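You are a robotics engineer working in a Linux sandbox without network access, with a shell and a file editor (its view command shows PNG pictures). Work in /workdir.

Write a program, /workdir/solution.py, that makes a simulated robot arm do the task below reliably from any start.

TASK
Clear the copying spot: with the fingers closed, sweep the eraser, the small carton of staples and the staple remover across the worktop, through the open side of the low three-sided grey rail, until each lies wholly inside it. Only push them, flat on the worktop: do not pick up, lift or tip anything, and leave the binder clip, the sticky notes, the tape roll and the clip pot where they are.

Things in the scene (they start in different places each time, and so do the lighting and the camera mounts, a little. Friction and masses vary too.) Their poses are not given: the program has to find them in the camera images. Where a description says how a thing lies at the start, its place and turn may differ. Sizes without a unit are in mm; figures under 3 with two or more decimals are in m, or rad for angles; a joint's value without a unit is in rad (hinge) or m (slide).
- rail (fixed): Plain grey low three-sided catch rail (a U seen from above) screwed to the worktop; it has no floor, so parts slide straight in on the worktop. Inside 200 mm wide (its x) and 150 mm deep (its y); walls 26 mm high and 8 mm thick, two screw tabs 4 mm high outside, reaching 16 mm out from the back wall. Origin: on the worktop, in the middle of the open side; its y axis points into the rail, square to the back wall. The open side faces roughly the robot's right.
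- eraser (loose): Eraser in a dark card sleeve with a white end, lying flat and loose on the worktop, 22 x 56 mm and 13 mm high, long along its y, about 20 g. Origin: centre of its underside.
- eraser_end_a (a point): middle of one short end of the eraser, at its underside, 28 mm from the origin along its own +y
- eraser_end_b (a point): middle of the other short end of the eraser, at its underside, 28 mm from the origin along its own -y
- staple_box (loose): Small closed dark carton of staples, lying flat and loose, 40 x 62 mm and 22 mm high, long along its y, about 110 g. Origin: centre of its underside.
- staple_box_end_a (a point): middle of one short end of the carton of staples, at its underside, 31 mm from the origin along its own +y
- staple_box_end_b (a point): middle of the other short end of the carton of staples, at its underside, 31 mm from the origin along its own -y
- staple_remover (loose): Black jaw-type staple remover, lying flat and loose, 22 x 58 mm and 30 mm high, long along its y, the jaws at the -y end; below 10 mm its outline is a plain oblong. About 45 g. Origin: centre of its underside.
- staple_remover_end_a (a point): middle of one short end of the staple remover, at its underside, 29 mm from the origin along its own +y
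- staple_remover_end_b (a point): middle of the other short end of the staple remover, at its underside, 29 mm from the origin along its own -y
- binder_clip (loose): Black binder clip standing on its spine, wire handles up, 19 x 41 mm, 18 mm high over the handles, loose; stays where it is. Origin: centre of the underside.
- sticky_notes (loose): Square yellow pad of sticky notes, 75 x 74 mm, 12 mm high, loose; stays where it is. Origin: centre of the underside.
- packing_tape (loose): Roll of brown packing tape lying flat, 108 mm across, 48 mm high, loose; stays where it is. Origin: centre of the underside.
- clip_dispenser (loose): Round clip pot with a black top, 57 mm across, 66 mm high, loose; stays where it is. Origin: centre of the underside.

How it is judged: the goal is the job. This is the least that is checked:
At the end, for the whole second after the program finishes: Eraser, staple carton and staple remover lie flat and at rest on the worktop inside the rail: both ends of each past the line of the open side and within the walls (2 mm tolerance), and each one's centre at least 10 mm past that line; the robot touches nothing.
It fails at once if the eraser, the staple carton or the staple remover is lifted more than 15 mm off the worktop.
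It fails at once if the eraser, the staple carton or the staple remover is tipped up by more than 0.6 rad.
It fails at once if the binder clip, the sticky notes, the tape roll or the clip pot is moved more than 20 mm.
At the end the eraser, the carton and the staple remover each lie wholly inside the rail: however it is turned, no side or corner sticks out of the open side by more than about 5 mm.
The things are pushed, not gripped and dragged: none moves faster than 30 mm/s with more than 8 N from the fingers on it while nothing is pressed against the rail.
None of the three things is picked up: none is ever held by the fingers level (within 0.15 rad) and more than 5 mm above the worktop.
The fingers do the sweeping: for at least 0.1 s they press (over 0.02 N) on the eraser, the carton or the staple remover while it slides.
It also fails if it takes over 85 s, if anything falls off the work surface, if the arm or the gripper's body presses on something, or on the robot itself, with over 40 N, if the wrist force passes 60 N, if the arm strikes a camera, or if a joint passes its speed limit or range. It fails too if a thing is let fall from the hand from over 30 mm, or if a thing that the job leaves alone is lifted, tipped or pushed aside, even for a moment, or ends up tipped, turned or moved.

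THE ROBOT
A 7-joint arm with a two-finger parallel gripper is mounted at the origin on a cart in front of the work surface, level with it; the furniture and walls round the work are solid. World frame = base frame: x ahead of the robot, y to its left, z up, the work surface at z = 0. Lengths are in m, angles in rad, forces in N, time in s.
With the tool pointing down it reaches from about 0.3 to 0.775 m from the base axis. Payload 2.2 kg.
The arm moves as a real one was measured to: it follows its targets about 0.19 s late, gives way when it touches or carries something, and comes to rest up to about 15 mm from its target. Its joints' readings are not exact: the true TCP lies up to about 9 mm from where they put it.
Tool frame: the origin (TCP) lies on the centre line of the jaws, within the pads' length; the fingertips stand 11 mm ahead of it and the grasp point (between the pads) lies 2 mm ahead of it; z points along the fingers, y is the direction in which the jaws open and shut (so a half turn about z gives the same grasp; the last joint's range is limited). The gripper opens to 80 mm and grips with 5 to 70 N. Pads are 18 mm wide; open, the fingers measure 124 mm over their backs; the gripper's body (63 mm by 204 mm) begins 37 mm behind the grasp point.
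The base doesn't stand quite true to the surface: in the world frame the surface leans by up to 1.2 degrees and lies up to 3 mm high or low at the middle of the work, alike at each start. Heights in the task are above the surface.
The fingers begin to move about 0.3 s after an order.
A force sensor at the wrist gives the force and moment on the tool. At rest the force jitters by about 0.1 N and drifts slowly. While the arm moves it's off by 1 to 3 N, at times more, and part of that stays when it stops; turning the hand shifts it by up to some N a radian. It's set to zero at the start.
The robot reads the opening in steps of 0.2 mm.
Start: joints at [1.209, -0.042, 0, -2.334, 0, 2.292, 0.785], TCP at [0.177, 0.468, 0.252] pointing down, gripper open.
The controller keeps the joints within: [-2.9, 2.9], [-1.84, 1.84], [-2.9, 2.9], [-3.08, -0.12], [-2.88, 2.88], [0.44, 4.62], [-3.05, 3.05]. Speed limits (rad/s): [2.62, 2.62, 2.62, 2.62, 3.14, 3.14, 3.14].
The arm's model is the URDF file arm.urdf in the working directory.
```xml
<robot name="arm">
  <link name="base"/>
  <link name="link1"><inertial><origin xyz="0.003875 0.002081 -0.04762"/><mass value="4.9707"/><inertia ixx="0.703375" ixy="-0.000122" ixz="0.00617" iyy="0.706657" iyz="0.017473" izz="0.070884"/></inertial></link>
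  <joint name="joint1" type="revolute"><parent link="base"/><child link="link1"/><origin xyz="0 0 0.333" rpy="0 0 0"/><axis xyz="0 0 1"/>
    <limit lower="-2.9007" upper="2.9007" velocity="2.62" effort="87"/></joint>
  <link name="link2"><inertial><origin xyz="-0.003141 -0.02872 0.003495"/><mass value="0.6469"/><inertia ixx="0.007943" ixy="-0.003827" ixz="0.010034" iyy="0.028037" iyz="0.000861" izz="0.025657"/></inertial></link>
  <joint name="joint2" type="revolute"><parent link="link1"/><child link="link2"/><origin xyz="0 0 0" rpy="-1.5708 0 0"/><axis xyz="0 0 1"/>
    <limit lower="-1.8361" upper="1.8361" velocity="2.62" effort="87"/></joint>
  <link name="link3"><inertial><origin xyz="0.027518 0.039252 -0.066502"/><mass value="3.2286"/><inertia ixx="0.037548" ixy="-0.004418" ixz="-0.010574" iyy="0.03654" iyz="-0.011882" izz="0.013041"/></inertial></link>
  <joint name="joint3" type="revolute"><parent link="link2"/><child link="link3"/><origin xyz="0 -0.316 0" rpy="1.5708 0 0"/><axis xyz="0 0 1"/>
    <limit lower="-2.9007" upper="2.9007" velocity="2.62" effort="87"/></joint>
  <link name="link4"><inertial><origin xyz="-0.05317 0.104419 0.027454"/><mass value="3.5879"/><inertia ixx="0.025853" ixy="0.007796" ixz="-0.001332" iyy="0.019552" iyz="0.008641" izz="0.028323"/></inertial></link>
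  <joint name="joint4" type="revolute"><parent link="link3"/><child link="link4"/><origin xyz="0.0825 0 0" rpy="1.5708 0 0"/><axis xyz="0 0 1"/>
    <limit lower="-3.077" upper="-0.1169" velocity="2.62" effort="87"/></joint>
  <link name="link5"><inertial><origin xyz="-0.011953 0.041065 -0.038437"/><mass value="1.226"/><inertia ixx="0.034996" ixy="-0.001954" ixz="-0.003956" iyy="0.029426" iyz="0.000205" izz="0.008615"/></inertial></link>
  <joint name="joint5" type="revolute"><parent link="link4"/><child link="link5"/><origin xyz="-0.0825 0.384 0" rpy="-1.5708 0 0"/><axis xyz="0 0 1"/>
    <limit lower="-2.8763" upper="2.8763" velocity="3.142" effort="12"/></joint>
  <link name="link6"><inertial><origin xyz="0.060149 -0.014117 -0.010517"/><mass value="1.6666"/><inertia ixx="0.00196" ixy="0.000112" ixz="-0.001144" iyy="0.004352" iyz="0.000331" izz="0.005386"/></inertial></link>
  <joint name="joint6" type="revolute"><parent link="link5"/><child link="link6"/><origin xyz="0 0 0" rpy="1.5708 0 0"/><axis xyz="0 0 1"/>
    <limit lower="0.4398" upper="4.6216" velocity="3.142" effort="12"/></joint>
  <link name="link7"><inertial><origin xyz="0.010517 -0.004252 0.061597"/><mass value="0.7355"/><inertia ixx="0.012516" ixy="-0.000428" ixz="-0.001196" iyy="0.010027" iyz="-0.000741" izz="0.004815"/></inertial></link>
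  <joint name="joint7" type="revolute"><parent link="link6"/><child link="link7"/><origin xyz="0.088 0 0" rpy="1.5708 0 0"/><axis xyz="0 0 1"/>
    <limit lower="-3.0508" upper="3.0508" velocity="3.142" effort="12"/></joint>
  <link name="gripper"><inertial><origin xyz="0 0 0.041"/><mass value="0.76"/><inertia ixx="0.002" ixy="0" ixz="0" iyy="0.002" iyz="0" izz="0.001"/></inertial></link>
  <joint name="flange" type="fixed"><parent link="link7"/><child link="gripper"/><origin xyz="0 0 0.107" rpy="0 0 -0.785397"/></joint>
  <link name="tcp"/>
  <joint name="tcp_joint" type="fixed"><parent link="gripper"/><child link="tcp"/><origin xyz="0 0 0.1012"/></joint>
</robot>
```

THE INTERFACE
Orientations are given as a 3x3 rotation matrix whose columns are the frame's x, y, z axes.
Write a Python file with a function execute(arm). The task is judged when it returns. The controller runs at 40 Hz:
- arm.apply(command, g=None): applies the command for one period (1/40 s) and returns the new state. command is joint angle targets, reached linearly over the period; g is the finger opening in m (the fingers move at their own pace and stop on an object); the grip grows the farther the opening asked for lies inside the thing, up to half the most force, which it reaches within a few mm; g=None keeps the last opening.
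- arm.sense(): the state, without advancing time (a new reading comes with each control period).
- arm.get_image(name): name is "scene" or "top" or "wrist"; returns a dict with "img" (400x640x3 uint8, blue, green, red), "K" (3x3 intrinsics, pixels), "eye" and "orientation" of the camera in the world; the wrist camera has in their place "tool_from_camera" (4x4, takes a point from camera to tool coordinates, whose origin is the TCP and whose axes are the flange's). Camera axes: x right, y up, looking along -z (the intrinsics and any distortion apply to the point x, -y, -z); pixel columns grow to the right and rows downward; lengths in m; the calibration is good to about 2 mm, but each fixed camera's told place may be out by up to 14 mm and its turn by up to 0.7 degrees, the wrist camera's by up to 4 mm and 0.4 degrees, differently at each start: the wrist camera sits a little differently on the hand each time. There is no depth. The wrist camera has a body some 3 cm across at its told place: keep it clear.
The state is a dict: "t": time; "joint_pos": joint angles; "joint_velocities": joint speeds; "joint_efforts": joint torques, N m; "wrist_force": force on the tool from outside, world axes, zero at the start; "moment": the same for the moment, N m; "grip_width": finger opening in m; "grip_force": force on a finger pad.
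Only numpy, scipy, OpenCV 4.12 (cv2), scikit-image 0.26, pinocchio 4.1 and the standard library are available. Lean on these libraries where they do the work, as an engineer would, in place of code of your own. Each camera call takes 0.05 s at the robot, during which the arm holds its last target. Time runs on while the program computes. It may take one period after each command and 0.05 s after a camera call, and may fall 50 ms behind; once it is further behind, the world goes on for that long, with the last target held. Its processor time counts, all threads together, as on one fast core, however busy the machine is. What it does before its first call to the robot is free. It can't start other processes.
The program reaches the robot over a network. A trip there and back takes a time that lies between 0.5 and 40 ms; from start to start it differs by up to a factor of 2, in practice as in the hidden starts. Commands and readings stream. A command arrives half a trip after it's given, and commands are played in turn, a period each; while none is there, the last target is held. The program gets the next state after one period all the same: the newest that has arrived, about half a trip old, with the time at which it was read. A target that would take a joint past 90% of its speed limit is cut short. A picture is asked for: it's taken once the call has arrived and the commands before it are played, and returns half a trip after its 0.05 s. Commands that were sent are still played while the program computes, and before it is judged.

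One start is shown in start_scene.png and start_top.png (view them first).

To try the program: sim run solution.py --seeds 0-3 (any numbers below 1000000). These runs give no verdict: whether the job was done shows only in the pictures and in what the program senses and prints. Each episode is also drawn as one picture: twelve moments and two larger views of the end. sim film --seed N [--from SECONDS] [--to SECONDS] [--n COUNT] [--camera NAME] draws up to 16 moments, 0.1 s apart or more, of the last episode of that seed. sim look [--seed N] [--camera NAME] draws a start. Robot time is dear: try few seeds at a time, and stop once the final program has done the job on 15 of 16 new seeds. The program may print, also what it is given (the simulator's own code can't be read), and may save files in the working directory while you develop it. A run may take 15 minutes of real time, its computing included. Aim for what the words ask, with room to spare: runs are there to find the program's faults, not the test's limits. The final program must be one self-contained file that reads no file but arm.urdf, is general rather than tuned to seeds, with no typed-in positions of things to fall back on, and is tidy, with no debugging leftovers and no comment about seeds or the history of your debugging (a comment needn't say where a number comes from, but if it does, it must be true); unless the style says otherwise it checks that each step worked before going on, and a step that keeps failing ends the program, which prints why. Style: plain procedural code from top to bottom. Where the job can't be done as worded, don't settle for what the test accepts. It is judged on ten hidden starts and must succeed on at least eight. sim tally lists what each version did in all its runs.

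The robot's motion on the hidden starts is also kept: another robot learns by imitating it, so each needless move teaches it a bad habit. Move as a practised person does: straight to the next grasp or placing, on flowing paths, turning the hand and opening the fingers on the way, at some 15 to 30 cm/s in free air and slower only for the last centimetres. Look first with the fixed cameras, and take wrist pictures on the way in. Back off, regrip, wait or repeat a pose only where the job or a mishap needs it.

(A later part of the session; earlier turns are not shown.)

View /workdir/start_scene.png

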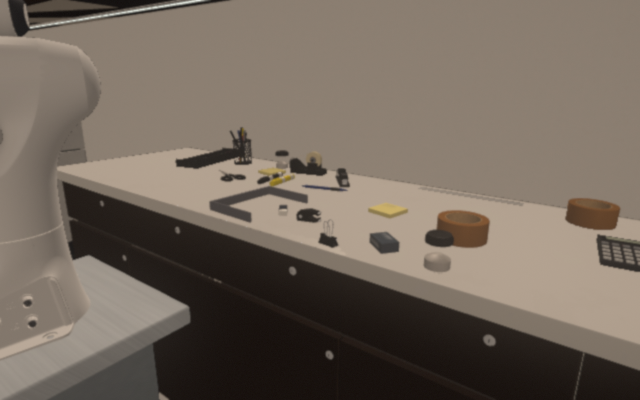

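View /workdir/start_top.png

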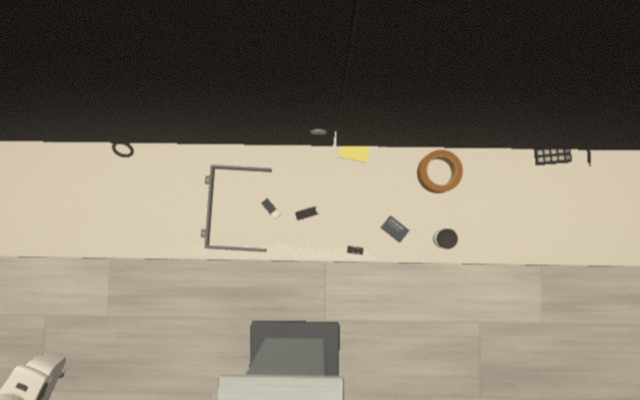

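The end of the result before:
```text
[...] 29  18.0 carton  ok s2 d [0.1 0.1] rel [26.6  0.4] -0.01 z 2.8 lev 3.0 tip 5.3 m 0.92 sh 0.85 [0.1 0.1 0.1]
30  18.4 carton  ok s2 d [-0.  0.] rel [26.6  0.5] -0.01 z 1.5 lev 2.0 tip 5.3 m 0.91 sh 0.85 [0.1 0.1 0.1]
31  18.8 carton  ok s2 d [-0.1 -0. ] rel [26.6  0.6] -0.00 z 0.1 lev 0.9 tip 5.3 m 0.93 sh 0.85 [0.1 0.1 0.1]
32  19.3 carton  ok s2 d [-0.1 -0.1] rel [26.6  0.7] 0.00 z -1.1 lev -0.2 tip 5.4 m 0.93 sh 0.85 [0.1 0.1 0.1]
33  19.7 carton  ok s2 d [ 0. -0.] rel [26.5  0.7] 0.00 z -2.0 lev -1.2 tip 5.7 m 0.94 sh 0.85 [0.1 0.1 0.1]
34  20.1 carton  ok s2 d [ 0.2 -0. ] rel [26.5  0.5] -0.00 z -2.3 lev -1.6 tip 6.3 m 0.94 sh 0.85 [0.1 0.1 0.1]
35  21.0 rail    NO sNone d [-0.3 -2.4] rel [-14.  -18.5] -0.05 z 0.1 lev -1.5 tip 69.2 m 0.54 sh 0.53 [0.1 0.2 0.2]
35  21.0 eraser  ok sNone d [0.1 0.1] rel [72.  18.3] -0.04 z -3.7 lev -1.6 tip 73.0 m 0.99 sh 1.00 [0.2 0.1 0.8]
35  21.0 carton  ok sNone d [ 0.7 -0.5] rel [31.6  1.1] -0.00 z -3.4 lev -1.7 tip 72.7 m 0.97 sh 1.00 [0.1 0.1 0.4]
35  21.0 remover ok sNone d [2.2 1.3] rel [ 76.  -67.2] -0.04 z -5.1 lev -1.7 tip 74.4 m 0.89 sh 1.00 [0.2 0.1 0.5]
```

View /workdir/m2.png

View /workdir/m.png

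View /workdir/pics/film_4_1.png

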